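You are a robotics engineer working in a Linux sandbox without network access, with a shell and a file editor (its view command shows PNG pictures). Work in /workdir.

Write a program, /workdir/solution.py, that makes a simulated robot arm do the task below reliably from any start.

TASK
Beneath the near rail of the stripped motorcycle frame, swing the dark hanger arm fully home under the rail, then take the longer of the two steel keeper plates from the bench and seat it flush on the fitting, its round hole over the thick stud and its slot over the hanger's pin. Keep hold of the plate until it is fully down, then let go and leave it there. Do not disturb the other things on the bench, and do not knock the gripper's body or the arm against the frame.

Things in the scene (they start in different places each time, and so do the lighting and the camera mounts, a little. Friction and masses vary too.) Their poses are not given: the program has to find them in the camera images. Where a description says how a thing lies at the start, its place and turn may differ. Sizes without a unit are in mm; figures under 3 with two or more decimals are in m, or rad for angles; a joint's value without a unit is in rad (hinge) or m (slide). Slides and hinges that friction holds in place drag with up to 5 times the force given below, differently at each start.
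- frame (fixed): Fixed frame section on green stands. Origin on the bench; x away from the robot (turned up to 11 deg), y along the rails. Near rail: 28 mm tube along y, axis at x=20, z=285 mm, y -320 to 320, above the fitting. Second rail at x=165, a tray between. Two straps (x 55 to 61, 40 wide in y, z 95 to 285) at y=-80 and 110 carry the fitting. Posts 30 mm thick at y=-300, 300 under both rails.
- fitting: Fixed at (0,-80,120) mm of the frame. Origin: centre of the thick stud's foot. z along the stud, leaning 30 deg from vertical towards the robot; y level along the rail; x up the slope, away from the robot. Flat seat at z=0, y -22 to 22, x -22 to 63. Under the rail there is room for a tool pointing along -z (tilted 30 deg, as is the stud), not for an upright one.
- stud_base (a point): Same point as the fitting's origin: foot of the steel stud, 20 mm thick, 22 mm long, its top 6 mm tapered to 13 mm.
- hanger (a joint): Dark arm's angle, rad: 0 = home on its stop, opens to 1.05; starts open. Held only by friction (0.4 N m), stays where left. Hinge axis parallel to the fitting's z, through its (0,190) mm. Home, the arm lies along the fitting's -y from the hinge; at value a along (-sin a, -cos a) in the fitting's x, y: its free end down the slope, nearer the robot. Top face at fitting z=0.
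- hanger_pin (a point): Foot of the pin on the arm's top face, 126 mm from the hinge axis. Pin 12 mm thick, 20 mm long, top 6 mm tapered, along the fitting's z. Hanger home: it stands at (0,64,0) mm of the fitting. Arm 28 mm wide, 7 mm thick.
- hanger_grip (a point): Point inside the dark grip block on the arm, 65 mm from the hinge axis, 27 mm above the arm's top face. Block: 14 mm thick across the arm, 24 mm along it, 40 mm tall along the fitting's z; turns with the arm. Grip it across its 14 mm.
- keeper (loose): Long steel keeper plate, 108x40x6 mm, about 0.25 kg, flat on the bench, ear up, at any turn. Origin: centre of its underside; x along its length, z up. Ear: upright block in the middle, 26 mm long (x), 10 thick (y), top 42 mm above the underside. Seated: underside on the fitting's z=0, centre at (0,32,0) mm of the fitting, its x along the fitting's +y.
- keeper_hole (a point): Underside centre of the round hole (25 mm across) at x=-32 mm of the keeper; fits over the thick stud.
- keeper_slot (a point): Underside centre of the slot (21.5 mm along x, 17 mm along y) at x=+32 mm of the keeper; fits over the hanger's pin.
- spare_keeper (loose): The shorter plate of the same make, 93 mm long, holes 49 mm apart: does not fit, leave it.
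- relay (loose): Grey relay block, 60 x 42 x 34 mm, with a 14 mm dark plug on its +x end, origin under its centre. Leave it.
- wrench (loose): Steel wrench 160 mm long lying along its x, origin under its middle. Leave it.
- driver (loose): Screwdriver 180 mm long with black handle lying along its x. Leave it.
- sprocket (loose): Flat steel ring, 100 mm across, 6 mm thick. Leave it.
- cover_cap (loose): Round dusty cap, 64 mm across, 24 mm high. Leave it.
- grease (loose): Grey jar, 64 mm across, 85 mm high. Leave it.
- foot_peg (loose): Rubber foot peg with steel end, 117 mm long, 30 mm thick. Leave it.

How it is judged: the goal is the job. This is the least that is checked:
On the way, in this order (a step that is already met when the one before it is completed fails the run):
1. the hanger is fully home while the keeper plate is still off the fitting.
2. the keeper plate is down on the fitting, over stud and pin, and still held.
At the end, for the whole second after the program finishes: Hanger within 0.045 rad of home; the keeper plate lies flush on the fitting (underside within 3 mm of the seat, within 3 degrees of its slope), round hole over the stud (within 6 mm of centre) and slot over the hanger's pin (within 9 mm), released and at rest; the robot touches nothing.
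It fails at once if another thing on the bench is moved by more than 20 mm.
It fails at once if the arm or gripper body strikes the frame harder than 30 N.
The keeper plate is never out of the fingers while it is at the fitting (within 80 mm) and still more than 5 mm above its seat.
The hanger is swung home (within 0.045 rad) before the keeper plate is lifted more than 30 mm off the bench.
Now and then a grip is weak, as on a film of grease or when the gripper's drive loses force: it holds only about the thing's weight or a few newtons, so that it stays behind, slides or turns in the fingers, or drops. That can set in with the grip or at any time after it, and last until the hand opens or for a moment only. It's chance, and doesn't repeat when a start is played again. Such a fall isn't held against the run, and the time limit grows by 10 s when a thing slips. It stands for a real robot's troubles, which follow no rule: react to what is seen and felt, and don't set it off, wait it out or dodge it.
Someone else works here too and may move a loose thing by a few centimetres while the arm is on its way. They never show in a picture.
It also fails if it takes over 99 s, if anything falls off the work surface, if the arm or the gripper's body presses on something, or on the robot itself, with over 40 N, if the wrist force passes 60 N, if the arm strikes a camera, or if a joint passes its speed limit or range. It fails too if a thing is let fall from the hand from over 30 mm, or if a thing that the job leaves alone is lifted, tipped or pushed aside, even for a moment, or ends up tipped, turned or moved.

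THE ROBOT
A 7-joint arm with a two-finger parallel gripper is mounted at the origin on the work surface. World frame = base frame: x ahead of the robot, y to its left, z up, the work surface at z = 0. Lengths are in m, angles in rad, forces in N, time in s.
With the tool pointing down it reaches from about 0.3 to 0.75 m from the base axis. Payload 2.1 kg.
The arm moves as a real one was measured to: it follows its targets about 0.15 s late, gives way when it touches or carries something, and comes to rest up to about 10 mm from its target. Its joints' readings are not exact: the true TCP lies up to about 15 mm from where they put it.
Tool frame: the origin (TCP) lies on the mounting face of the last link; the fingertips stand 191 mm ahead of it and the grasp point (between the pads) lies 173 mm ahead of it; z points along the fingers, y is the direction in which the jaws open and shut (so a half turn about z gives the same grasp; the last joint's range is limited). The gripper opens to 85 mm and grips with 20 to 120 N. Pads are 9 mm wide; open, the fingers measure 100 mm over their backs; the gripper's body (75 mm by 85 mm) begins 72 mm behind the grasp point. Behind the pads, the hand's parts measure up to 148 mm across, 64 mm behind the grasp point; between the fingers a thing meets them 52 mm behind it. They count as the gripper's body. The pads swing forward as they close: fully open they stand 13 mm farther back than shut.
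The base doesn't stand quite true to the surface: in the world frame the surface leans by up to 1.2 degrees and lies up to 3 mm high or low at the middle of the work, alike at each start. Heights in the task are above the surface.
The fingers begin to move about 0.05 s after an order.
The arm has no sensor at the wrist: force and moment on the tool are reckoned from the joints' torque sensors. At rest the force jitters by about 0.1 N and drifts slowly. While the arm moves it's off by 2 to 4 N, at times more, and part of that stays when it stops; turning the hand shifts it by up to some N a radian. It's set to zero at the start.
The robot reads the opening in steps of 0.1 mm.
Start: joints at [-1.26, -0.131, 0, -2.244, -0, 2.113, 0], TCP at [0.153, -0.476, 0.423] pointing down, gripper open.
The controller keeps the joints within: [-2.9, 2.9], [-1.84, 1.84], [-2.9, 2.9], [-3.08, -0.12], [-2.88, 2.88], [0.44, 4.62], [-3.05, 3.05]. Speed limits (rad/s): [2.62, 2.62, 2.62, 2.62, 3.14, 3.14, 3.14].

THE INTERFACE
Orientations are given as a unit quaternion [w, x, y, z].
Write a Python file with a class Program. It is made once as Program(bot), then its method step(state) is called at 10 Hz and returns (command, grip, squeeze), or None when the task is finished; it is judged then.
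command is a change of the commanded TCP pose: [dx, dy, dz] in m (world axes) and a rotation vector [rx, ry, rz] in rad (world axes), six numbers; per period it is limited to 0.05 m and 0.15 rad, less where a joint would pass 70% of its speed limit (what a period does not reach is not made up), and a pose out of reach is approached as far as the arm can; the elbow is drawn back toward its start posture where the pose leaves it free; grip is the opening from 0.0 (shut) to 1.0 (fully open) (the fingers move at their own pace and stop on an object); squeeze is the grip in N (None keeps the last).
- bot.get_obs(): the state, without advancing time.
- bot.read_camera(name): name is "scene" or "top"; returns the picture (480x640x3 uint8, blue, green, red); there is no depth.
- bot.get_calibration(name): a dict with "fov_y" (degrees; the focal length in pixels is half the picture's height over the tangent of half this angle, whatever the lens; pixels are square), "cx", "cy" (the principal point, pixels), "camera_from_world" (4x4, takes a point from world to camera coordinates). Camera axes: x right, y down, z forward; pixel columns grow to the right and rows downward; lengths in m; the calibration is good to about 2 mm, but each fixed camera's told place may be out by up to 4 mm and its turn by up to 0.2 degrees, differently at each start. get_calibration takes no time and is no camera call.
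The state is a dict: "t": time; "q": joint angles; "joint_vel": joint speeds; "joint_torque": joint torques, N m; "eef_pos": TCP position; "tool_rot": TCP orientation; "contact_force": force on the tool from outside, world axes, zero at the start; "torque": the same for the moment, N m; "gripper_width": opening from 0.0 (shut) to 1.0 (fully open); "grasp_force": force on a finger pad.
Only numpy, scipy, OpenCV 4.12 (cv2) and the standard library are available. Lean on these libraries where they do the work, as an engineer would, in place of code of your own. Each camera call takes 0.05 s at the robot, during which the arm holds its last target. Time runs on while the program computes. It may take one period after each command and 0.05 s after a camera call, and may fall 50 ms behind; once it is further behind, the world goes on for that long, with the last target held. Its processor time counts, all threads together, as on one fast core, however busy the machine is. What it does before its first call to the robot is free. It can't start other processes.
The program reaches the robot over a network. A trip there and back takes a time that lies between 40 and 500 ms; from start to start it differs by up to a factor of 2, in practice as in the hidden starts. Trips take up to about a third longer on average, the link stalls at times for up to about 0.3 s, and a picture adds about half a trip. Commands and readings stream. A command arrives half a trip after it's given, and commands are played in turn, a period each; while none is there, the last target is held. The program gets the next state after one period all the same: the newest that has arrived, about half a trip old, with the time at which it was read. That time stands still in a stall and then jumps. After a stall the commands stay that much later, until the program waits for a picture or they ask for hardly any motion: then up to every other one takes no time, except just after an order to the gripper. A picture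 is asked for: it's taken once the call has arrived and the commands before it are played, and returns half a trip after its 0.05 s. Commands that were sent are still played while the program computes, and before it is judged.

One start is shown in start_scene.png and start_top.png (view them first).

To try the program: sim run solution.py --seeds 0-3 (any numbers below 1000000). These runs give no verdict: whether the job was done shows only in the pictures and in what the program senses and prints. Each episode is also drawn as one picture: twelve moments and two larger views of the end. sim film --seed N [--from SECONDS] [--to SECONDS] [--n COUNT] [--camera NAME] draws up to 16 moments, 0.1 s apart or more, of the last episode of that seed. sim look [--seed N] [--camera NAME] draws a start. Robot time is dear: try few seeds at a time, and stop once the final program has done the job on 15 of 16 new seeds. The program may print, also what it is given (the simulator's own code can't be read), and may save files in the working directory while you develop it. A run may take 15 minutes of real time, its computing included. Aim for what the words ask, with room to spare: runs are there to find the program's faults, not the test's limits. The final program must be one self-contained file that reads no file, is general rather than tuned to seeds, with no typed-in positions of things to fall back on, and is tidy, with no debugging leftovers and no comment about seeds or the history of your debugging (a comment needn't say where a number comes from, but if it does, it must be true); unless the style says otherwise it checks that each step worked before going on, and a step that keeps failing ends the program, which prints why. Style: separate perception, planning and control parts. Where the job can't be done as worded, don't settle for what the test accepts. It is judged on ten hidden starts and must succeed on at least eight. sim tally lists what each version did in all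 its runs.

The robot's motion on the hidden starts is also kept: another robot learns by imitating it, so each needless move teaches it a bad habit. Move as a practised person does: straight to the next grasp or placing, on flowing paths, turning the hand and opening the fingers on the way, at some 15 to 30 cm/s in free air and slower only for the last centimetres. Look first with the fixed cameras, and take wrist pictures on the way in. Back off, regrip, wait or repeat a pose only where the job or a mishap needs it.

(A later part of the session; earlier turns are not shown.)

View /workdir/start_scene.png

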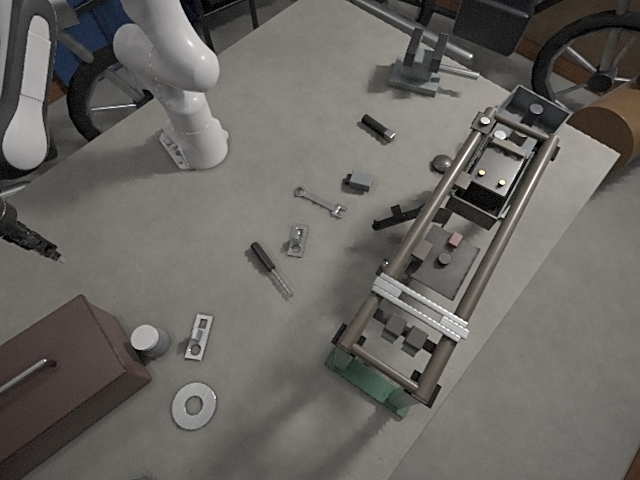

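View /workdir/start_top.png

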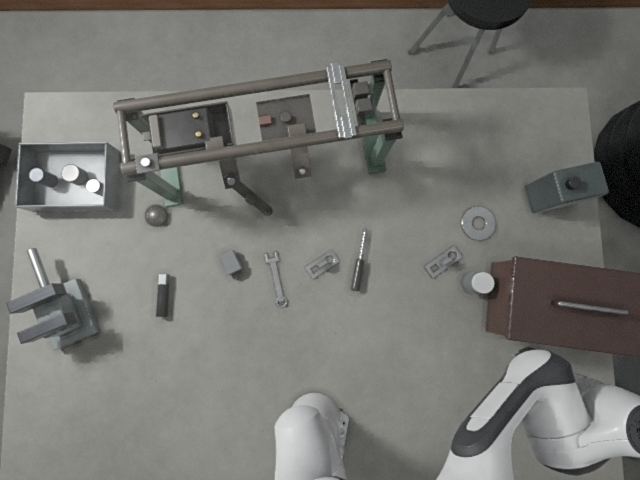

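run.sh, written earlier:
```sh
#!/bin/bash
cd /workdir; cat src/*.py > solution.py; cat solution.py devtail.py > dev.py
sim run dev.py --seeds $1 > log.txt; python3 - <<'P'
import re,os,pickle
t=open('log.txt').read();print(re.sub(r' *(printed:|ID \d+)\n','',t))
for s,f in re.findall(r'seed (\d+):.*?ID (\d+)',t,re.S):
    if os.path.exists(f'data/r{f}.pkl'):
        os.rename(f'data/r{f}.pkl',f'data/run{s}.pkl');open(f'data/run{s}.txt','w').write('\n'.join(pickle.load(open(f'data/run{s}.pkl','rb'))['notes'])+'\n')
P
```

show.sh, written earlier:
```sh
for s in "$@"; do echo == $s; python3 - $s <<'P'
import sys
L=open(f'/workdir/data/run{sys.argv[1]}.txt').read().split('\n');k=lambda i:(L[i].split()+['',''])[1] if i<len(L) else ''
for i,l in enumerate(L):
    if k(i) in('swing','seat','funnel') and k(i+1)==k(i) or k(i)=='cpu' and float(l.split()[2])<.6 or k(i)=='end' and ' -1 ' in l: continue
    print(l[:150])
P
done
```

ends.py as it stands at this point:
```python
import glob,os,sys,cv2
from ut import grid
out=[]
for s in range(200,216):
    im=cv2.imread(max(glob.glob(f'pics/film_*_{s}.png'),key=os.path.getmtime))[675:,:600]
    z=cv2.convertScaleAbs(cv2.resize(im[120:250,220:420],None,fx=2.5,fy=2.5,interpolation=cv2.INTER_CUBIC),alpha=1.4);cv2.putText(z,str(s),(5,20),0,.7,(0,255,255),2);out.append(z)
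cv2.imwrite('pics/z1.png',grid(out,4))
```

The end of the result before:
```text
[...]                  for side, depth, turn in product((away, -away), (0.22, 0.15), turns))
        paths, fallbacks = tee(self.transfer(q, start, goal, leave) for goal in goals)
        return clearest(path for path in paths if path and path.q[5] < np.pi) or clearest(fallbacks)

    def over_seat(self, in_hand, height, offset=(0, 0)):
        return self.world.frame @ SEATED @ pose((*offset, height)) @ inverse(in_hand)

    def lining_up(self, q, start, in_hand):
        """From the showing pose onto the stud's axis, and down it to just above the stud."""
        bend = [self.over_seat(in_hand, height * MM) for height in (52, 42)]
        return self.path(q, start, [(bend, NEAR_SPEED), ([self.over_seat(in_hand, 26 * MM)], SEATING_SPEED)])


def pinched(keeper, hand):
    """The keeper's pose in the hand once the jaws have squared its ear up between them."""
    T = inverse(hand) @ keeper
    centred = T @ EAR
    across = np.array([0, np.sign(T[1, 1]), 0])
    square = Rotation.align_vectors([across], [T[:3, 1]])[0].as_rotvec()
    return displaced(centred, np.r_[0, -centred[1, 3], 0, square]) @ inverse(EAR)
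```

```bash
cd /workdir && grep -h -i -E "upsets" data/run39.txt; grep -h -o -E "upsets.*" data/run*.txt | sed -E 's/[0-9.]+/N/g' | sort | uniq -c; sim film --seed 301 --from 12.6 --to 16.8 --n 16 --camera scene
```

```text
picture: /workdir/pics/part_4_301.png
```

View /workdir/pics/part_4_301.png

```bash
cd /workdir && ./show.sh 39 | cut -c1-200; cat run.sh
```

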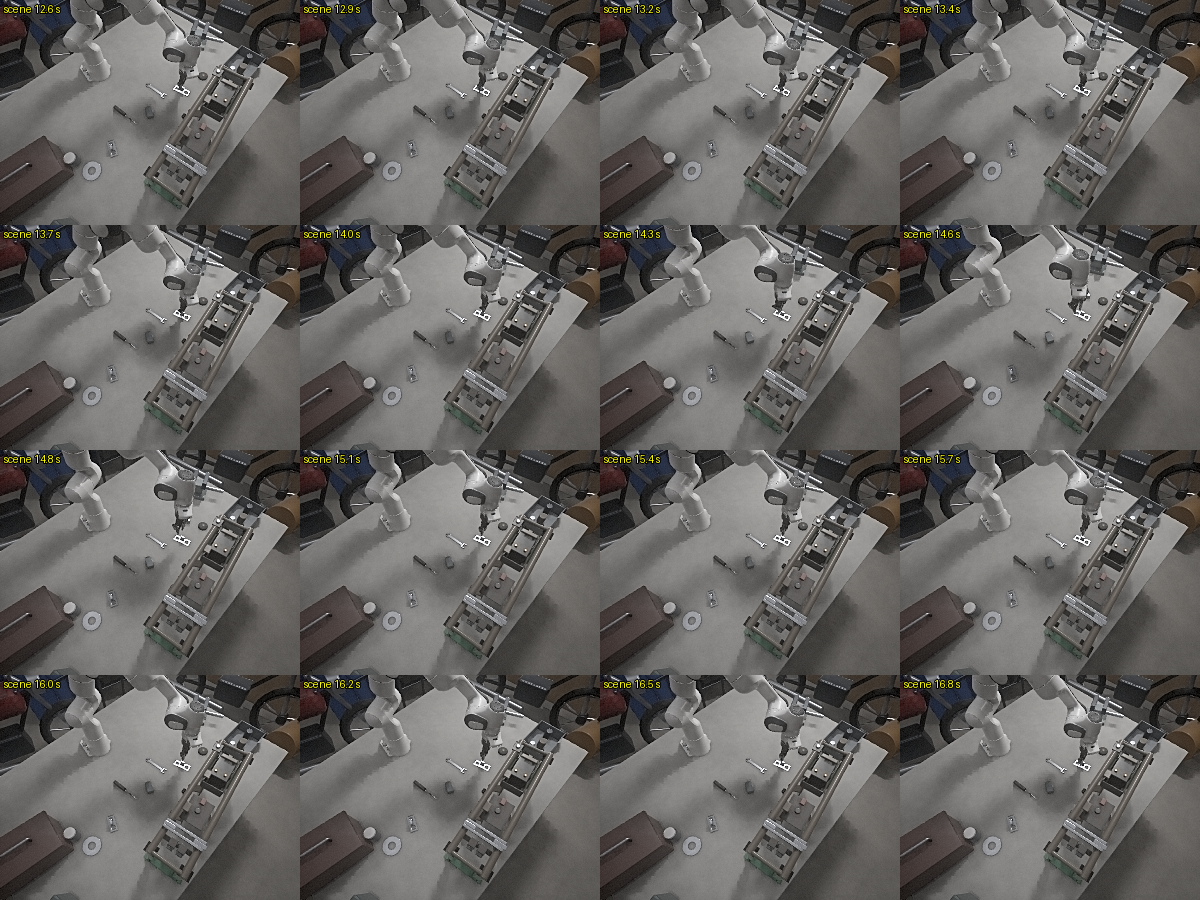

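```text
== 39
0.34 start [ 0.652 -0.038 -0.002] 0.750 [ 0.485 -0.222 -0.003] 1.000
0.34 cpu 0.977
4.85 hand True [-3.275  4.889 -2.095] [ 0.33   0.074  0.319 -0.046  0.059 -0.608 -0.154] [ -0.31   -3.182   2.712 -17.45    2.655  11.405]
5.98 end 3 [-2.001 -1.454  1.477] [-0.208  0.254  0.309 -2.218 -0.725  2.606 -0.005]
6.38 shut 3 11.928 69.529 [1.854 1.222 0.818] [-2.38  -2.728  1.884]
8.12 swing 0.005 0.064 0.027 0.000 31.209 26.160 [ -1.007 -26.153  -3.029] [-0.284 -0.105 -0.067] 0.012 70.682
8.89 grasp (True, array([-0., -0., -1.,  0.])) [-0.153 -0.196]
11.78 hand True [1.396 1.754 1.425] [ 0.542 -0.143  0.224 -0.128  0.586 -0.52  -0.315] [-1.986 -1.431  1.211  2.907 -1.354  4.265]
11.78 hanger 0.009 keeper [-0.163  0.038 -0.   ] 1.000
11.78 grasp True [ 0. -0. -1.  0.]
13.39 end 2 [-3.126 -1.528 -1.794] [-0.293  0.348 -0.129 -2.28   0.084  2.611 -0.329]
13.78 shut 3 7.580 70.621 [ 0.095 -0.406  0.525] [-1.447  0.421 -2.523]
14.69 MISHAP the keeper slipped out of the fingers
16.89 hand True [ 0.477 -0.1   -0.224] [ 0.596 -0.043  0.135 -0.071  0.62  -0.468 -0.313] [-1.241  0.201  1.346 -4.88  11.246  9.643]
16.89 seated 0.267 [-1.018  0.082 -2.378  0.415 -1.097 -0.312]
16.89 grasp (True, array([ 0., -0., -1.,  0.])) [-0.151 -0.194]
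19.92 hand True [0.286 0.669 0.517] [ 0.56  -0.125  0.23  -0.089  0.693 -0.502 -0.383] [ -0.285   2.105  -0.066  13.091  -8.834 -16.284]
19.92 hanger 0.009 keeper [-0.217  0.083  0.   ] 1.000
19.92 grasp True [-0. -0. -1.  0.]
21.67 end 3 [-2.178 -1.452 -0.663] [-0.338  0.35  -0.082 -2.283  0.066  2.627 -0.319]
22.07 shut 3 7.469 70.468 [ 0.638 -0.816 -1.451] [-2.29   1.317  2.279]
24.45 hand True [-0.779 -0.757 -1.182] [ 0.588 -0.062  0.117 -0.16   0.636 -0.482 -0.307] [ -0.088   1.124   3.697  -2.816 -11.877  -8.255]
24.45 held 0.614
24.45 held 0.614 0.603 1.000 [-2.763  0.705 -2.611  0.517 -1.968  1.19 ]
28.07 seat [-0.107 -0.368 -1.096] -10.800 6.016 0 7.469 70.523
29.91 seated 0.553 [0.564 1.669 1.915 0.429 0.338 0.003]

#!/bin/bash
cd /workdir; cat src/*.py devtail.py > dev.py
python3 chk.py dev.py NOTE || exit 1
sim run dev.py --seeds $1 > log.txt; python3 - <<'P'
import re,os,pickle
t=open('log.txt').read();print(re.sub(r' *(printed:|ID \d+)\n','',t))
for s,f in re.findall(r'seed (\d+):.*?ID (\d+)',t,re.S):
    if os.path.exists(f'data/r{f}.pkl'):
        os.rename(f'data/r{f}.pkl',f'data/run{s}.pkl');os.rename(f'data/r{f}.txt',f'data/run{s}.txt')
P
```

```bash
cd /workdir && sim run solution.py --seeds 308-315; sim tally | tail -2; sed -i 's/range(200,216)/range(300,316)/; s/range(200, 216)/range(300, 316)/' ends.py; cat ends.py; python3 ends.py; ./run.sh 301; ./show.sh 301 | cut -c1-180
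```

```text
seed 308: ran (22.87 s, 2.48 s of it while the program computed)
  peaks (forces smoothed over 0.04 s; joint_speed as a share of its limit): {'wrist_N': 32.2, 'joint_speed': 0.41}; upsets: ['keeper was moved 21 mm at 4.5 s']
  printed:
    Done: the hanger is home and the keeper is seated.
seed 309: ran (21.38 s, 1.73 s of it while the program computed)
  peaks (forces smoothed over 0.04 s; joint_speed as a share of its limit): {'wrist_N': 26.17, 'joint_speed': 0.39}
  printed:
    Done: the hanger is home and the keeper is seated.
seed 310: ran (25.57 s, 2.08 s of it while the program computed)
  peaks (forces smoothed over 0.04 s; joint_speed as a share of its limit): {'wrist_N': 40.21, 'joint_speed': 0.45}
  printed:
    Done: the hanger is home and the keeper is seated.
seed 311: ran (21.87 s, 1.81 s of it while the program computed)
  peaks (forces smoothed over 0.04 s; joint_speed as a share of its limit): {'wrist_N': 26.71, 'joint_speed': 0.33}
  printed:
    Done: the hanger is home and the keeper is seated.
seed 312: ran (21.07 s, 1.75 s of it while the program computed)
  peaks (forces smoothed over 0.04 s; joint_speed as a share of its limit): {'wrist_N': 27.01, 'joint_speed': 0.45}; upsets: ['keeper was moved 31 mm at 9.7 s']
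  printed:
    Done: the hanger is home and the keeper is seated.
seed 313: ran (26.34 s, 2.03 s of it while the program computed)
  peaks (forces smoothed over 0.04 s; joint_speed as a share of its limit): {'wrist_N': 36.45, 'joint_speed': 0.35}; upsets: ['keeper was moved 16 mm at 2.9 s']
  printed:
    Done: the hanger is home and the keeper is seated.
seed 314: ran (65.41 s, 7.56 s of it while the program computed)
  peaks (forces smoothed over 0.04 s; joint_speed as a share of its limit): {'wrist_N': 31.14, 'joint_speed': 0.45}; upsets: ['keeper was moved 18 mm at 9.3 s']
  printed:
    Trying again: the keeper has shifted too far in the fingers.
    Trying again: the keeper has shifted too far in the fingers.
    Trying again: the keeper has shifted too far in the fingers.
    Done: the hanger is home and the keeper is seated.
seed 315: ran (32.04 s, 2.83 s of it while the program computed)
  peaks (forces smoothed over 0.04 s; joint_speed as a share of its limit): {'wrist_N': 30.99, 'joint_speed': 0.39}
  printed:
    Trying again: the keeper slipped out of the fingers.
    Trying again: the keeper slipped out of the fingers.
    Done: the hanger is home and the keeper is seated.
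seed 308 drawn, picture: /workdir/pics/film_110_308.png
seed 309 drawn, picture: /workdir/pics/film_110_309.png
seed 310 drawn, picture: /workdir/pics/film_110_310.png
seed 311 drawn, picture: /workdir/pics/film_110_311.png
seed 312 drawn, picture: /workdir/pics/film_110_312.png
seed 313 drawn, picture: /workdir/pics/film_110_313.png
seed 314 drawn, picture: /workdir/pics/film_110_314.png
seed 315 drawn, picture: /workdir/pics/film_110_315.png
8 run
version 18, dev.py: 3 runs, on seeds 24,35,37; peak wrist force 28 N, highest fall 0 mm, largest shift of a thing to be left alone 0 mm
version 19, solution.py as it stands: 16 runs, on seeds 300-315; peak wrist force 40 N, highest fall 51 mm, largest shift of a thing to be left alone 0 mm
import glob,os,sys,cv2
from ut import grid
out=[]
for s in range(300,316):
    im=cv2.imread(max(glob.glob(f'pics/film_*_{s}.png'),key=os.path.getmtime))[675:,:600]
    z=cv2.convertScaleAbs(cv2.resize(im[120:250,220:420],None,fx=2.5,fy=2.5,interpolation=cv2.INTER_CUBIC),alpha=1.4);cv2.putText(z,str(s),(5,20),0,.7,(0,255,255),2);out.append(z)
cv2.imwrite('pics/z1.png',grid(out,4))
seed 301: ran (21.82 s, 1.9 s of it while the program computed)
  peaks (forces smoothed over 0.04 s; joint_speed as a share of its limit): {'wrist_N': 30.18, 'joint_speed': 0.45}; upsets: ['keeper was moved 23 mm at 4.5 s']
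    Done: the hanger is home and the keeper is seated.
seed 301 drawn, picture: /workdir/pics/film_111_301.png
1 run

== 301
0.31 driver 0.050 [0.384 0.452]
0.31 driver 0.228 [0.384 0.452]
0.31 driver 0.034 [0.612 0.056]
0.31 driver 0.037 [0.612 0.056]
0.31 driver 0.655 [ 0.324 -0.116]
0.31 start [ 0.678  0.024 -0.002] 0.903 [ 0.482  0.259 -0.001] 0.787
0.31 cpu 1.131
5.07 hand [-2.414  1.695 -1.58 ] [ 0.073 -0.098  0.13  -0.131  0.083 -0.384 -0.152] [ 0.419  0.293  1.771  1.129 -6.862  1.609]
6.15 end 3 [-1.076 -1.061  0.837] [ 0.025  0.237  0.095 -2.443 -0.063  3.2   -0.642]
6.55 shut 3 11.928 70.210 [1.632 2.195 0.27 ] [-5.844 -2.686  8.142]
8.36 swing 0.000 0.065 0.000 24.576 17.591 [  2.038 -17.565  -3.859] [-0.187 -0.351 -0.002] 0.012 69.891
8.85 grasp (True, array([-0., -0., -1.,  0.])) [-0.158  0.263]
11.41 hand [-1.388  1.533 -1.229] [ 0.109 -0.007  0.235 -0.23   0.316 -0.223 -0.251] [-3.145  0.429  0.4    2.926 20.04  -7.632]
11.41 hanger 0.001 keeper [19.382 12.219  0.054] 1.000
11.41 grasp True [ 0. -0. -1.  0.]
13.03 end 3 [-3.325  0.345 -0.405] [ 0.355  0.422  0.137 -2.154 -0.092  2.566  0.326]
13.43 shut 3 7.469 70.534 [ 0.116  0.478 -1.805] [ 1.992 -0.705 -0.516]
15.97 hand [0.562 0.762 1.317] [ 0.047 -0.093  0.323 -0.116  0.514 -0.407 -0.167] [  0.623  -2.55    2.797   1.58  -10.987 -23.314]
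15.97 held 0.637
15.97 held 0.637 0.643 1.000 [-1.588  0.448 -0.343  0.649 -0.172 -1.481]
18.88 seat [ 0.178 -0.549 -0.273] -6.900 4.948 7.469 71.017
20.43 seated 0.528 0.521 [ 0.569  2.09   0.864  0.656 -0.38  -0.144]
```

View /workdir/pics/film_110_314.png

View /workdir/pics/film_110_315.png

View /workdir/pics/z1.png

```bash
cd /workdir && cat src/d_percep.py; cat devtail.py; sim film --seed 315 --from 12 --to 25 --n 16 --camera scene
```

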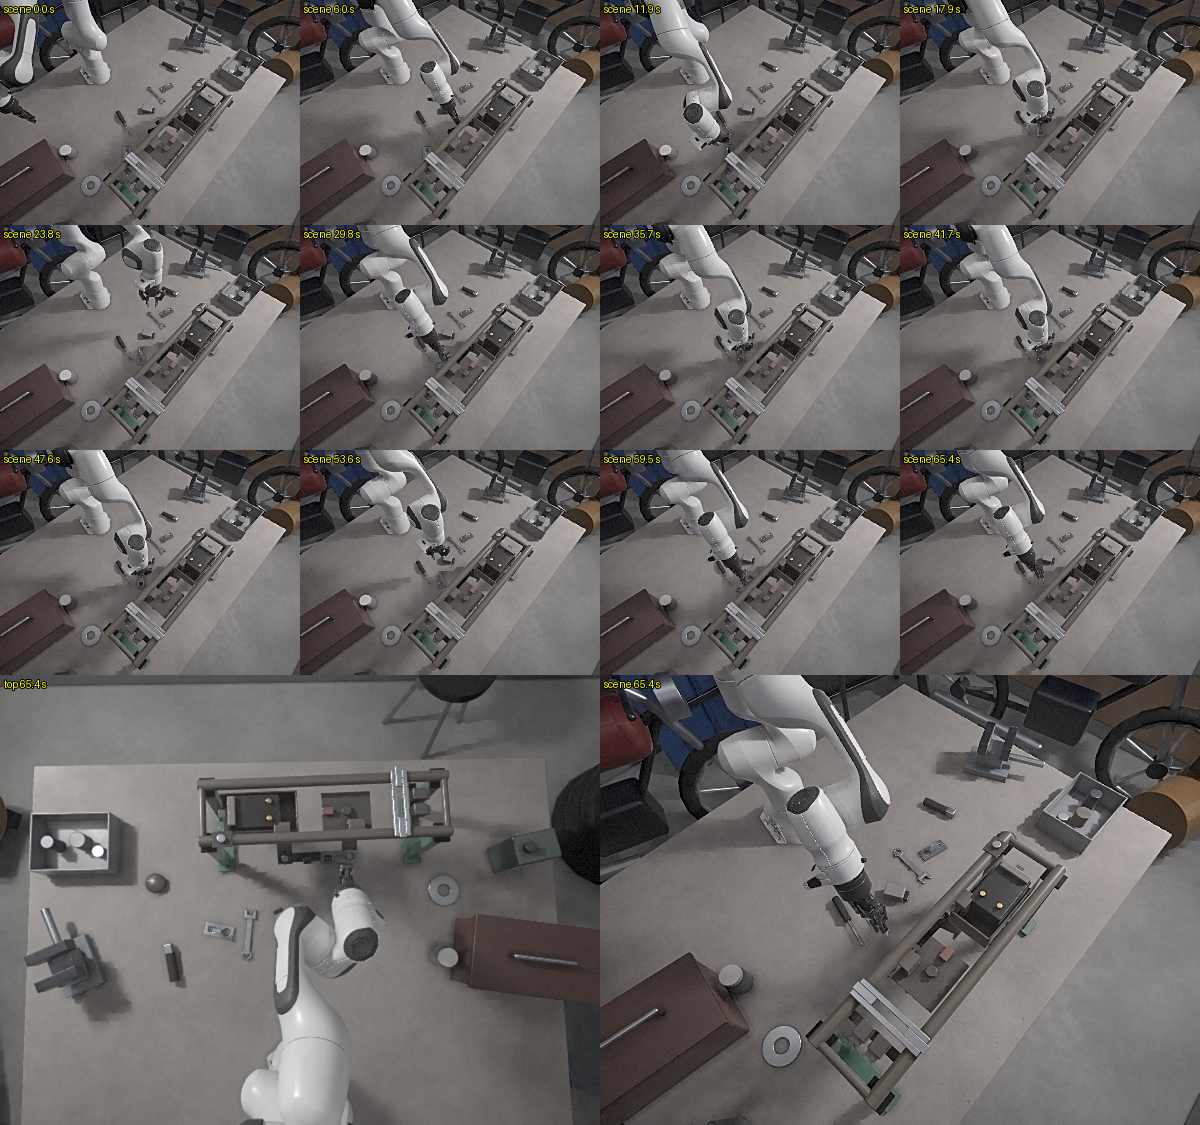

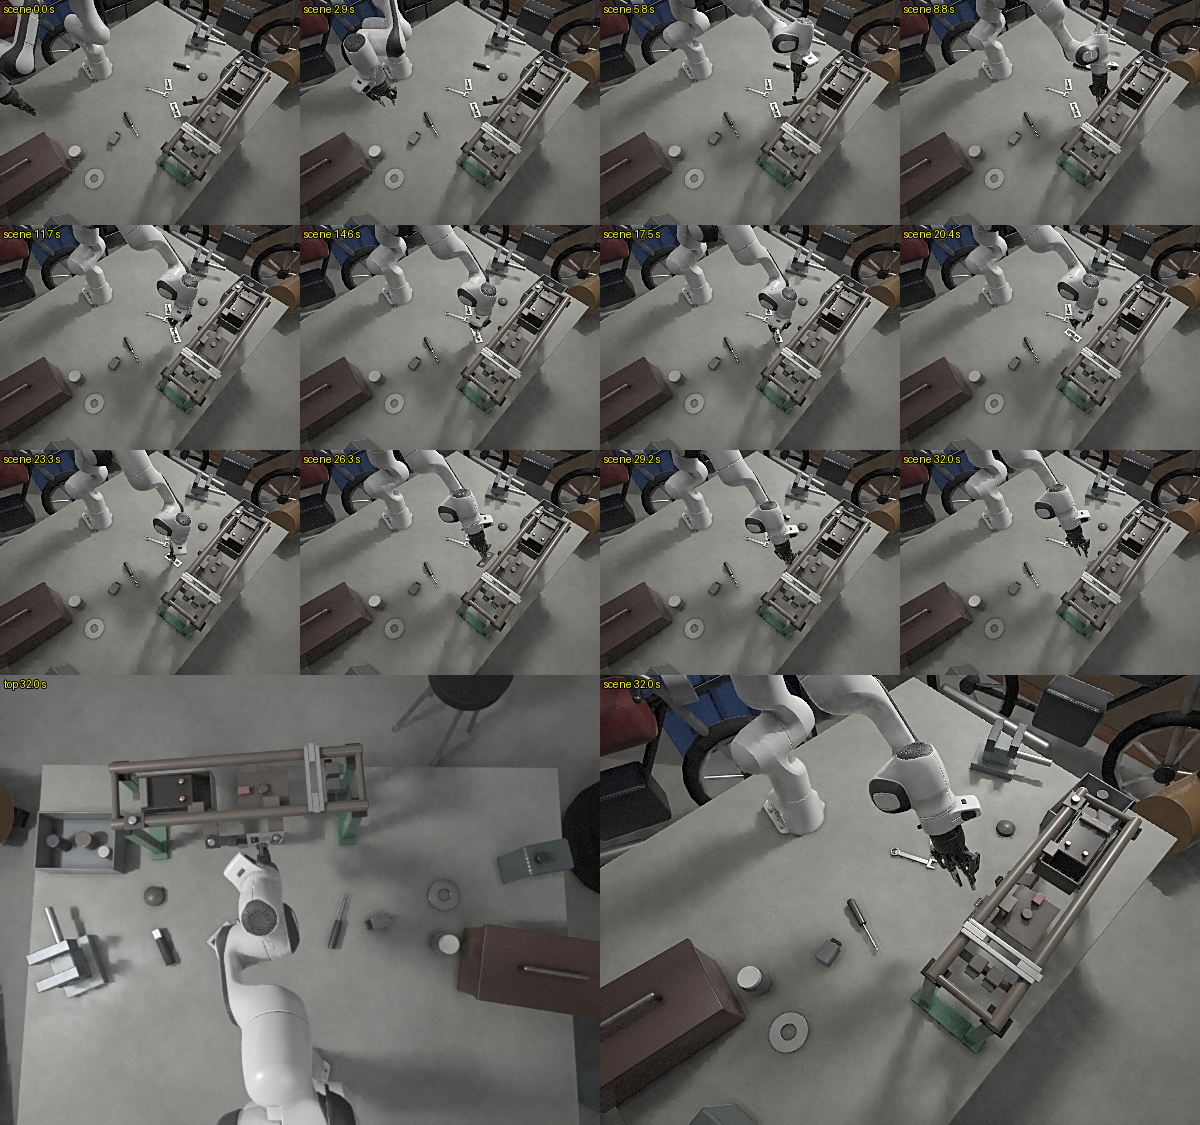

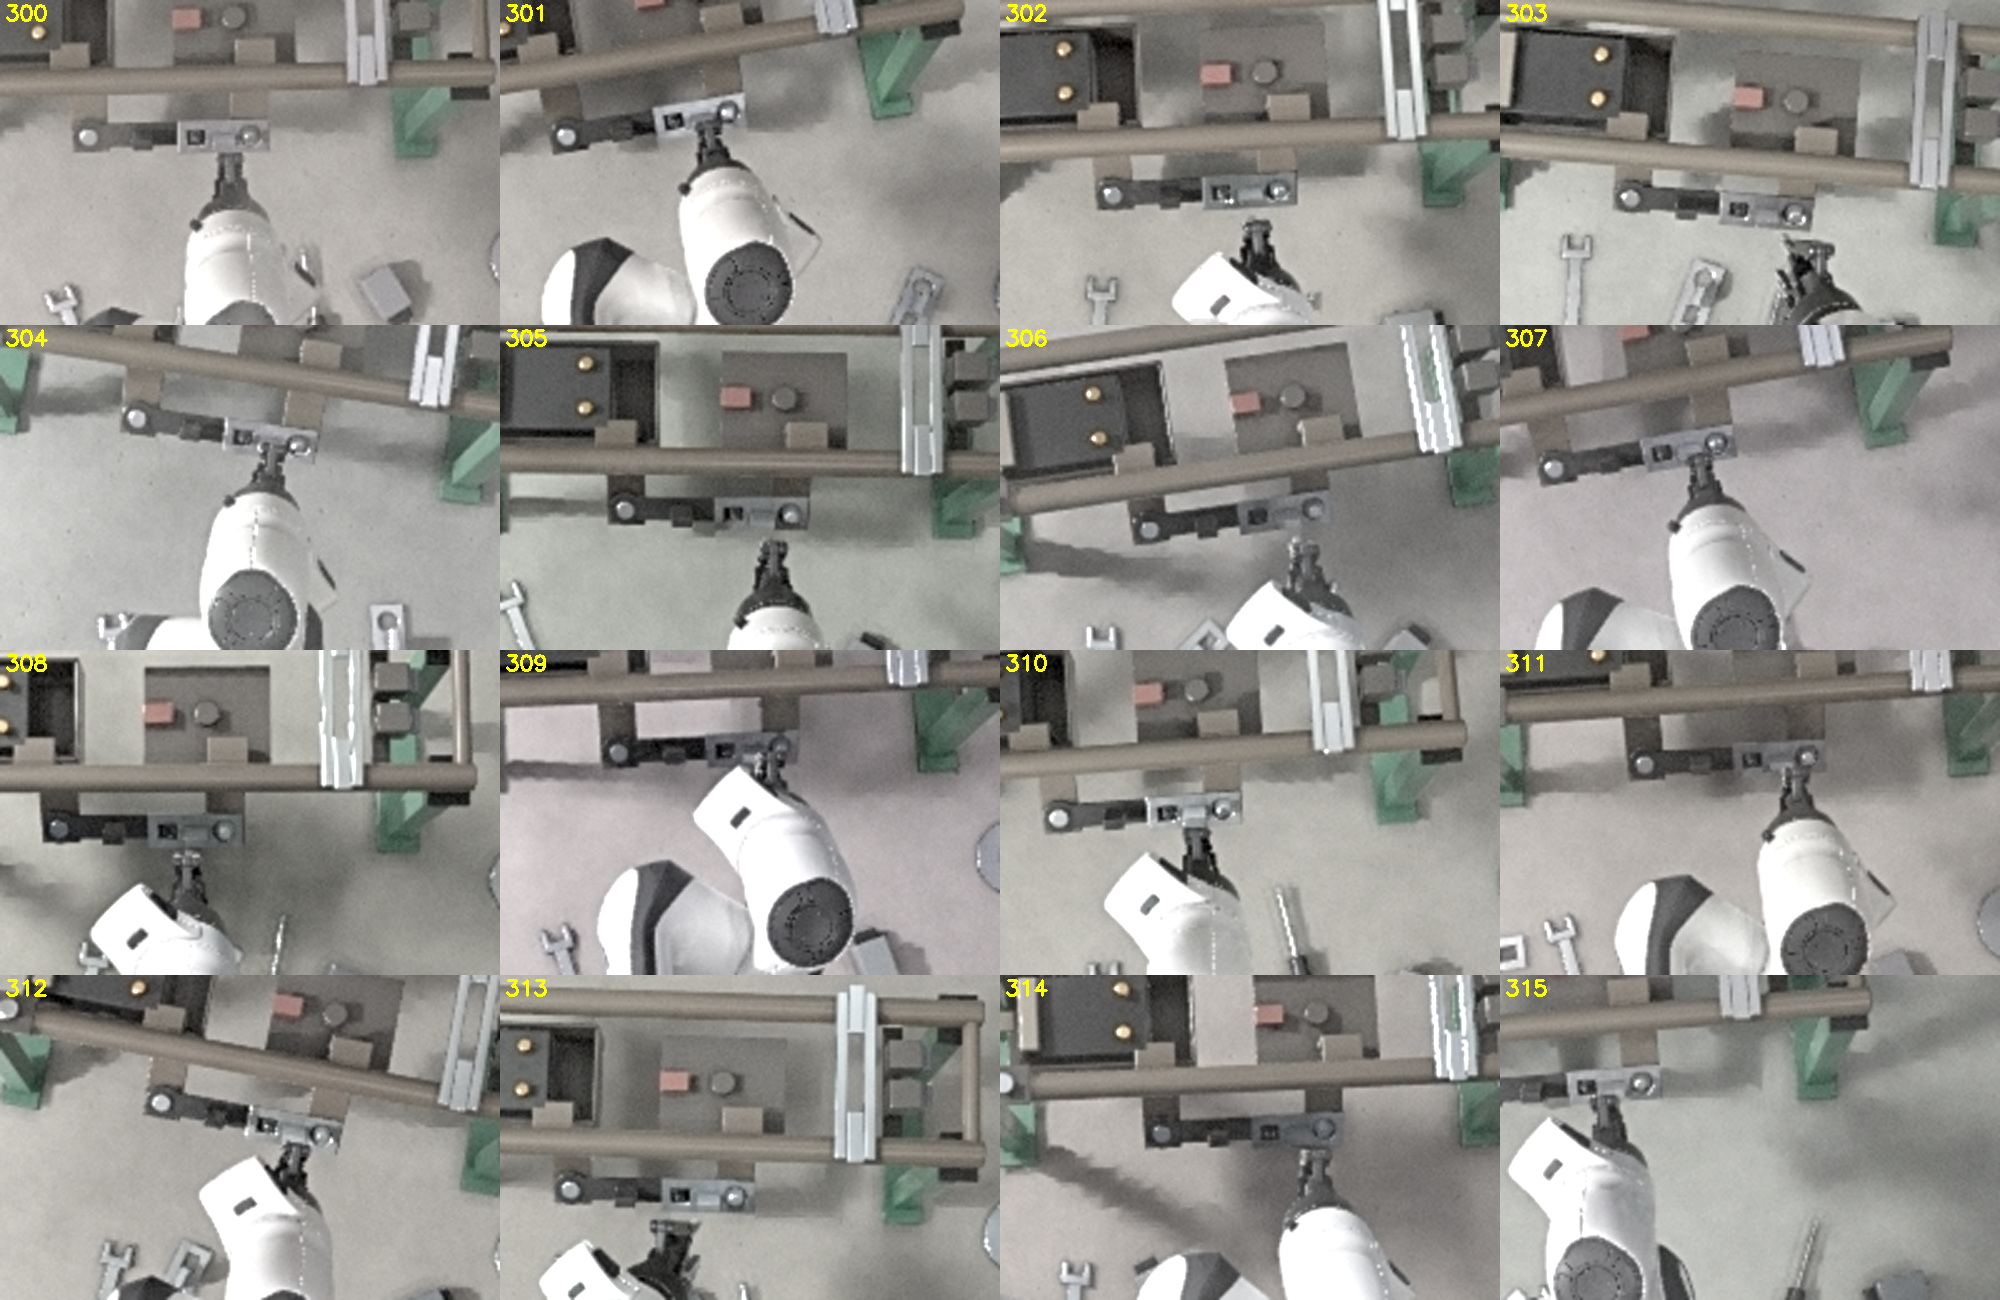

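```text


def pixel_shifts(reach):
    steps = np.arange(-reach, reach + 0.5)
    return np.stack(np.meshgrid(steps, steps), -1).reshape(-1, 2)


def outline_edges(picture, body, T, occluders=(), backdrops=(), dark=False, spacing=4 * MM):
    eye = apply(inverse(T), picture.camera.eye)
    return Edges(picture, T, *body.outline(eye, spacing, dark), occluders, backdrops, dark, 10.0 if dark else 6.0)


def plate_edges(picture, body, T, occluders):
    eye = apply(inverse(T), picture.camera.eye)
    return Edges(picture, T, *body.lines(eye, 3 * MM), occluders, contrast=4.0)


def best_of(edges, poses_of, trials):
    """The trial parameters with the best mean alignment, marked down where few points show; and that score."""
    poses = zip(*map(poses_of, trials))
    scores = np.concatenate([e.alignment(stack) for e, stack in zip(edges, poses)], axis=1)
    scores = scores.sum(axis=1) / (scores.shape[1] + 10)
    return np.array(trials[scores.argmax()]), scores.max()


def agreement(edges, poses):
    return best_of(edges, lambda _: poses, [None])[1]


def part_agreement(edges, poses, chosen):
    """As agreement, over the points chosen by their coordinates in the body."""
    scores = np.concatenate([e.alignment([T])[0][chosen(*e.points.T)] for e, T in zip(edges, poses)])
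    return scores.sum() / (len(scores) + 10)


def plate_agreement(edges, poses):
    """As agreement, but marked down where a plate's openings don't bear it out."""
    whole = agreement(edges, poses)
    openings = part_agreement(edges, poses, lambda x, y, z: (abs(x) < 46 * MM) & (abs(y) < 14 * MM) & (z < PLATE_TOP))
    return whole - 0.5 * max(0.0, whole - openings - 0.1)


def hole_evidence(pictures, poses, occluders):
    """Positive if the keeper's -x end looks rounder than its +x end: about 0.5 for each clear view."""
    evidence = 0.0
    for picture, T in zip(pictures, poses):
        for sign, shapes in zip((1, -1), END_SHAPES):
            hole, slot = edges = [plate_edges(picture, shape, T, occluders) for shape in shapes]
            if len(hole) and len(slot):
                round_fit, square_fit = (np.average(e.alignment([T])[0], weights=1.2 - e.across[:, 0] ** 2)
                                         for e in edges)
                evidence += sign * (round_fit - square_fit) * min(len(hole), len(slot)) / 25
    return evidence


class Perception:
    """Keeps the estimates of the bench and the things on it, and of the errors of cameras and joints."""

    def __init__(self, calibrations):
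        self.cameras = {name: Camera(c) for name, c in calibrations.items()}
        self.bench = self.frame = self.hanger_angle = self.driver = None
        self.joint_errors, self.joint_spread = np.zeros(7), np.eye(7) * 0.6 * DEG
        self.keeper, self.hole_belief = None, 0.0
        self.pictures, self.opening, self.overview = [], None, None

    def take_in(self, shots, opening):
        """shots gives each camera's image and the joint readings that go with it."""
        self.pictures = [Picture(camera, *shots[name]) for name, camera in self.cameras.items()]
        self.opening = opening

    def arm(self, q):
        return ArmPose(q + self.joint_errors)

    def _robot_bodies(self):
        return robot_bodies(self.arm(self.pictures[-1].q), self.opening)

    def fixed_bodies(self):
        return [(FRAME, self.frame), (HANGER, hanger_pose(self.frame, self.hanger_angle))]

    def find_frame(self):
        """Place the frame by its red block and rails, then fit it, the bench and the cameras."""
        top = self.overview = self.pictures[0]
        blue, green, red = cv2.split(cv2.GaussianBlur(top.image.astype(np.float32), (0, 0), 1.5))
        redness = red - green - np.abs(green - blue)
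        redness -= cv2.blur(redness, (31, 31))
        redness = cv2.GaussianBlur(redness, (0, 0), 2)
        rows, columns = np.nonzero(redness == cv2.dilate(redness, np.ones((21, 21))))
        guesses = []
        for k in np.argsort(-redness[rows, columns])[:3]:
            block = top.camera.back_project(np.array([columns[k], rows[k]]), np.eye(4), RED_BLOCK[2])
            edges = outline_edges(top, FRAME_OUTLINE, pose(block - RED_BLOCK), spacing=10 * MM)
            for yaw in np.arange(-14, 14.1, 0.5) * DEG:
                x, y, _ = block - apply(planar(0, 0, yaw), RED_BLOCK)
                guesses.append((edges.support(planar(x, y, yaw), pixel_shifts(1)).max() / len(edges), x, y, yaw))
        told = np.r_[max(guesses)[1:], np.zeros(15)]
        middle = pose((told[0], told[1], 0))

        def bench_of(p):
            return middle @ pose((0, 0, p[3]), (p[4], p[5], 0)) @ inverse(middle)

        def poses_of(p):
            for picture, error in zip(self.pictures, p[6:].reshape(2, 6)):
                picture.camera.correct(error)
            return [bench_of(p) @ planar(*p[:3])] * 2

        T = poses_of(told)[0]
        edges = [outline_edges(p, FRAME_OUTLINE, T, [(FRAME_FILLING, T)], spacing=6 * MM) for p in self.pictures]
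        spread = np.r_[0.05, 0.05, 0.1, 3 * MM, 0.6 * DEG, 0.6 * DEG, ([3 * MM] * 3 + [0.15 * DEG] * 3) * 2]
        start, shifts = told.copy(), pixel_shifts(7)
        for e, error in zip(edges, start[6:].reshape(2, 6)):
            right, down = shifts[e.support(T, shifts).argmax()] / e.picture.camera.focal
            error[3:5] = -down, right
        best, _ = fit(edges, poses_of, start, told, spread, (2.5, 2, 1.5))
        self.bench, self.frame = bench_of(best), poses_of(best)[0]
        return agreement(edges, poses_of(best)) > 0.4

    def find_hanger(self):
        """The hanger's angle, or None if too little of it shows."""
        occluders = [(FRAME, self.frame)] + self._robot_bodies()

        def edges_at(angle):
            return [outline_edges(p, HANGER, hanger_pose(self.frame, angle), occluders, (), True, 3 * MM)
                    for p in self.pictures]

        def poses_of(p):
            return [hanger_pose(self.frame, p[0])] * 2

        sweeps = [best_of(edges_at(rough), poses_of, rough + np.arange(-0.1, 0.1, 0.02)[:, None])
                  for rough in np.arange(0, HANGER_OPEN + 0.2, 0.2)]
        start = max(sweeps, key=lambda sweep: sweep[1])[0]
        edges = edges_at(start[0])
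        best, _ = fit(edges, poses_of, start, start, [0.1], (2, 1.5))
        return best[0] if agreement(edges, poses_of(best)) > 0.3 else None

    def find_hand(self):
        """Refine the joints' errors from the gripper's outline and the wrist's dark cap, if they show clearly."""
        dark_parts, tips = gripper_bodies(round(self.opening / MM))
        edges = []
        for picture in self.pictures:
            arm = self.arm(picture.q)
            occluders = arm.links() + [(tips, arm.tool), (FRAME, self.frame)]
            edges += [outline_edges(picture, dark_parts, arm.tool, occluders, self.fixed_bodies()[1:], True),
                      outline_edges(picture, WRIST_CAP, arm.wrist, dark=True)]

        def poses_of(errors):
            arms = [ArmPose(picture.q + errors) for picture in self.pictures]
            return [T for arm in arms for T in (arm.tool, arm.wrist)]

        spread = np.linalg.cholesky(self.joint_spread @ self.joint_spread.T + np.eye(7) * (0.1 * DEG) ** 2)
        trials = self.joint_errors + np.r_[np.zeros((1, 7)), np.random.default_rng(0).normal(size=(60, 7))] @ spread.T
        start = max(trials, key=lambda errors: sum(e.support(T)[0] for e, T in zip(edges, poses_of(errors))))
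        best, spread = fit(edges, poses_of, start, self.joint_errors, spread, (6, 3, 2, 1.5))
        if agreement(edges, poses_of(best)) > 0.4:
            self.joint_errors, self.joint_spread = best, spread

    def find_driver(self):
        """Find the screwdriver as a dark bar with a thin shaft, if it shows."""
        cell, top = 4 * MM, self.pictures[0]
        xs, ys = (np.arange(*span, cell) for span in IN_REACH)
        grid = np.stack(np.broadcast_arrays(xs[None], ys[:, None], 12 * MM), -1)
        pixels = top.camera.project(apply(self.bench, grid)).astype(np.float32)
        shade = np.log(cv2.remap(top.grey, pixels, None, cv2.INTER_LINEAR) + 1)
        offsets = np.stack(np.broadcast_arrays(np.arange(-12, 13)[None], np.arange(-12, 13)[:, None], 0), -1) * cell
        yaws, darkness = np.arange(0, 180, 7.5) * DEG, []
        for yaw in yaws:
            along, across, _ = np.moveaxis(apply(planar(0, 0, -yaw), offsets), -1, 0)
            bands = [(abs(along) < 42 * MM) & (abs(across - side) < 9 * MM) for side in (0, -26 * MM, 26 * MM)]
            bar, *sides = (cv2.filter2D(shade, -1, band / band.sum()) for band in bands)
            darkness.append(np.minimum(*sides) - bar)
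        score, turn = np.max(darkness, axis=0), np.argmax(darkness, axis=0)
        score *= apply(inverse(self.frame), grid)[..., 0] < -0.06
        rows, columns = np.nonzero(score == cv2.dilate(score, np.ones((15, 15))))
        occluders = self.fixed_bodies() + self._robot_bodies()
        coarse = list(product([0], np.arange(-20, 21, 2) * MM, np.arange(-12, 13, 2) * DEG))    # wide, for the shadow
        fine = list(product(np.arange(-9, 10, 3) * MM, (-MM, 0, MM), (-DEG, 0, DEG)))
        for k, flip in product(np.argsort(-score[rows, columns])[:10], (0, np.pi)):
            start = self.bench @ planar(*grid[rows[k], columns[k], :2], yaws[turn[rows[k], columns[k]]] + flip)
            edges = [outline_edges(p, DRIVER, start, occluders) for p in self.pictures]

            def poses_of(p):
                return [start @ planar(*p)] * 2

            poses = poses_of(best_of(edges, poses_of, best_of(edges, poses_of, coarse)[0] + fine)[0])
            weaker = min(part_agreement(edges, poses, lambda x, y, z: x < 44 * MM),
                         part_agreement(edges, poses, lambda x, y, z: x > 50 * MM))
            NOTE('driver', float(weaker), start[:2, 3])
            if weaker > 0.4:
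                self.driver = poses[0]
                return

    def _plate_candidates(self, xs, ys, occluders, count):
        """Poses on the bench, within xs and ys, where the edges look most like a plate."""
        cell = 2.5 * MM
        grid = np.stack(np.broadcast_arrays(np.arange(xs[0] - 0.06, xs[1] + 0.06, cell)[None],
                                            np.arange(ys[0] - 0.06, ys[1] + 0.06, cell)[:, None], 4 * MM), -1)
        field = in_view = 0
        for picture in self.pictures:
            hidden = np.zeros(picture.grey.shape, np.uint8)
            for body, T in occluders:
                for corners in body.solids:
                    pixels = picture.camera.project(apply(T, corners)).round().astype(np.int32)
                    cv2.fillConvexPoly(hidden, cv2.convexHull(pixels), 1)
            pixels = picture.camera.project(apply(self.bench, grid)).astype(np.float32)
            seen = 1 - cv2.remap(cv2.dilate(hidden, np.ones((3, 3))), pixels, None, cv2.INTER_NEAREST)
            in_view = in_view + seen.astype(np.float32)
            field = field + edge_field(cv2.remap(picture.grey, pixels, None, cv2.INTER_LINEAR)) * seen[..., None]
        yaws, maps = np.arange(0, 180, 7.5) * DEG, []
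        for yaw in yaws:
            fits = []
            for body in (KEEPER, SPARE):
                marks = body.marks[body.marks[:, 0, 2] < PLATE_TOP]
                points, index = sample_segments(marks[:, 0], marks[:, 1], cell)
                along = unit(marks[:, 1] - marks[:, 0])[index]
                weights = np.where(np.abs(along[:, :1]) > 0.8, 0.4, 1.0)
                template, footprint = np.zeros((49, 49, 2), np.float32), np.zeros((49, 49), np.float32)
                for turn in (planar(0, 0, yaw), planar(0, 0, yaw + np.pi)):
                    column, row = (apply(turn, points)[:, :2] / cell + 24).round().astype(int).T
                    np.add.at(template, (row, column), -doubled(apply(turn, along)) * weights / weights.sum())
                    np.add.at(footprint, (row, column), weights[:, 0] / weights.sum())
                fits.append(cv2.matchTemplate(field, template, cv2.TM_CCORR)
                            / np.sqrt(cv2.matchTemplate(in_view, footprint, cv2.TM_CCORR) + 0.1))
            maps.append(np.maximum(*fits))
        score, turn = np.max(maps, axis=0), np.argmax(maps, axis=0)
        rows, columns = np.nonzero(score == cv2.dilate(score, np.ones((15, 15))))
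        order = np.argsort(-score[rows, columns])
        places = (self.bench @ planar(*grid[r + 24, c + 24, :2], yaws[turn[r, c]])
                  for r, c in zip(rows[order], columns[order]))
        return list(islice(filter(self._could_lie, places), count))

    def _could_lie(self, plate):
        """Whether a plate could lie there: on the robot's side of the frame and clear of its stands."""
        spine = apply(inverse(self.frame) @ plate, SPINE)
        return spine[:, 0].mean() < 0.06 and FRAME_STANDS.distance(spine).min() > 8 * MM

    def _fit_plate(self, body, start, occluders):
        def poses_of(p):
            return [start @ planar(*p)] * 2

        edges = [plate_edges(p, body, start, occluders) for p in self.pictures]
        trials = list(product(np.arange(-8, 9, 2) * MM, (-2.5 * MM, 0, 2.5 * MM), np.arange(-8, 9, 4) * DEG))
        first, _ = best_of(edges, poses_of, trials)
        best, _ = fit(edges, poses_of, first, first, [5 * MM, 5 * MM, 5 * DEG], (2.5, 1.8, 1.2))
        return plate_agreement(edges, poses_of(best)), poses_of(best)[0]

    def find_keeper(self, near=None, within=0.07):
        """Look for the long plate lying ear up on the bench, near a place or anywhere in reach."""
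        occluders = self.fixed_bodies() + self._robot_bodies()
        if near is None:
            candidates = self._plate_candidates(*IN_REACH, occluders, 7)
        else:
            candidates = self._plate_candidates(*(near[:2, None] + (-within, within)), occluders, 3)
        if self.keeper is not None:
            candidates.append(self.keeper)
        best_score, best = 0.34, None
        for candidate in candidates:
            starts = [candidate, candidate @ HALF_TURN]
            score, T = max((self._fit_plate(KEEPER, s, occluders) for s in starts), key=lambda f: f[0])
            expected = self.keeper is not None and np.linalg.norm(T[:3, 3] - self.keeper[:3, 3]) < 0.06
            lead = -0.02 if expected else 0.04
            if score > best_score and all(score - self._fit_plate(SPARE, s, occluders)[0] > lead for s in starts):
                best_score, best = score, T
        if best is None:
            return False
        belief = hole_evidence(self.pictures, [best] * 2, occluders)
        if self.keeper is not None:
            belief += self.hole_belief * (best[:3, 0] @ self.keeper[:3, 0]) ** 3
        if belief < 0:
            best = self._fit_plate(KEEPER, best @ HALF_TURN, occluders)[1]
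        self.keeper, self.hole_belief = best, min(abs(belief), 1.0)
        return True

    def room_at(self, points):
        """How far each of rows of points on the bench is from any edge, specks aside, in the first picture."""
        camera, edges = self.overview.camera, np.linalg.norm(self.overview.gradient, axis=2) > 4
        _, labels, stats, _ = cv2.connectedComponentsWithStats(edges.astype(np.uint8))
        plain = ~edges | (stats[labels, cv2.CC_STAT_AREA] < 15)
        room = cv2.distanceTransform(plain.astype(np.uint8), cv2.DIST_L2, 5)
        pixels = camera.project(points).astype(np.float32)
        return cv2.remap(room, pixels, None, cv2.INTER_LINEAR).min(axis=1) * camera.eye[2] / camera.focal

    def _fit_loose_keeper(self, carriers, expected, guess, occluders):
        """Fit the keeper's pose relative to a carrier's pose in each picture, starting off expected by guess."""
        def relative(p):
            return expected @ EAR @ pose(p[:3], p[3:]) @ inverse(EAR)

        def poses_of(p):
            return [carrier @ relative(p) for carrier in carriers]

        edges = [plate_edges(p, KEEPER, T, occluders) for p, T in zip(self.pictures, poses_of(guess))]
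        steps = product(np.arange(-8, 9, 2) * MM, [0], (-3 * MM, 0, 3 * MM), [0], (-3 * DEG, 0, 3 * DEG), [0])
        start, _ = best_of(edges, poses_of, guess + np.array(list(steps)))
        spread = [6 * MM, 1 * MM, 2 * MM, 1 * DEG, 2 * DEG, 1.5 * DEG]
        best, _ = fit(edges, poses_of, start, guess, spread, (2, 1.5, 1.2))
        return agreement(edges, poses_of(best)), relative(best)

    def find_held_keeper(self, expected):
        """The keeper's pose in the hand, where it may have slid or turned between the pads; or None."""
        hands = [self.arm(picture.q).hand for picture in self.pictures]
        occluders = self.fixed_bodies() + self._robot_bodies()
        score, found = self._fit_loose_keeper(hands, expected, np.zeros(6), occluders)
        NOTE('held', score)
        if score < 0.5:
            for drop in np.array([0, 8, 16]) * MM:
                for turn in np.array([0, -10, 10, -20, 20, -32, 32]) * DEG:
                    other = self._fit_loose_keeper(hands, expected, np.array([0, 0, -drop, 0, turn, 0]), occluders)
                    if other[0] > score + 0.02:
                        score, found = other
        evidence = hole_evidence(self.pictures, [hand @ found for hand in hands], occluders)
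        NOTE('held', score, evidence, self.hole_belief, difference(inverse(expected) @ found, np.eye(4)) * ([1e3] * 3 + [1 / DEG] * 3))
        if score < 0.36:
            return None
        belief = self.hole_belief + evidence
        self.hole_belief = min(abs(belief), 1.0)
        return found if belief > 0 else found @ HALF_TURN

    def keeper_is_seated(self):
        """Whether the keeper shows on its seat. Its edges across the dark hanger tell it best from the bare fitting."""
        occluders = self.fixed_bodies() + self._robot_bodies()
        score, found = self._fit_loose_keeper([self.frame] * 2, SEATED, np.zeros(6), occluders)
        T = self.frame @ found
        edges = [plate_edges(picture, KEEPER, T, occluders) for picture in self.pictures]
        across_hanger = part_agreement(edges, [T] * 2, lambda x, y, z: (x > 36 * MM) & (abs(y) < 14 * MM))
        NOTE('seated', score, across_hanger, difference(inverse(SEATED) @ found, np.eye(4)) * ([1e3] * 3 + [1 / DEG] * 3))
        return score > 0.25 and across_hanger > 0.12 and np.linalg.norm(found[:3, 3] - SEATED[:3, 3]) < 7 * MM

import pickle as _pk, time as _tm
np.set_printoptions(precision=3,suppress=True,linewidth=200)
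_Base=Program
class Program(_Base):
    def __init__(s,bot):
        s._id=int(bot.get_calibration('top')['camera_from_world'][2,3]*1e9);s._rec={'cal':{c:bot.get_calibration(c) for c in('top','scene')},'shots':[],'steps':[],'notes':[]};print('ID',s._id)
        s._f=open('/workdir/data/r%d.txt'%s._id,'w')
        global NOTE;NOTE=s.note
        super().__init__(bot)
    def note(s,*a):
        s._rec['notes'].append('%.2f '%s.servo.state['t']+' '.join('%.3f'%x if isinstance(x,float) else str(x) for x in a));s._f.write(s._rec['notes'][-1]+'\n');s._f.flush()
    def take_pictures(s):
        super().take_pictures();w=s.world
        s._rec['shots'].append(dict(t=s.servo.state['t'],shots={c:(p.image,p.q) for c,p in zip(w.cameras,w.pictures)},opening=w.opening,in_hand=s.in_hand,keeper=w.keeper,angle=w.hanger_angle,je=w.joint_errors,js=w.joint_spread));_pk.dump(s._rec,open('/workdir/data/r%d.pkl'%s._id,'wb'))
    def step(s,st):
        t0=_tm.process_time()
        try: r=super().step(st)
        except Exception:
            import traceback;traceback.print_exc();s.note(traceback.format_exc());r=None
        dt=_tm.process_time()-t0
        if dt>.1: s.note('cpu',dt)
        s._rec['steps'].append((st,s.servo.wanted,s.servo.hand,s.servo.bias,s.servo.offset,r))
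        if r is None: s._rec['frame']=s.world.frame;_pk.dump(s._rec,open('/workdir/data/r%d.pkl'%s._id,'wb'))
        return r
picture: /workdir/pics/part_5_315.png
```

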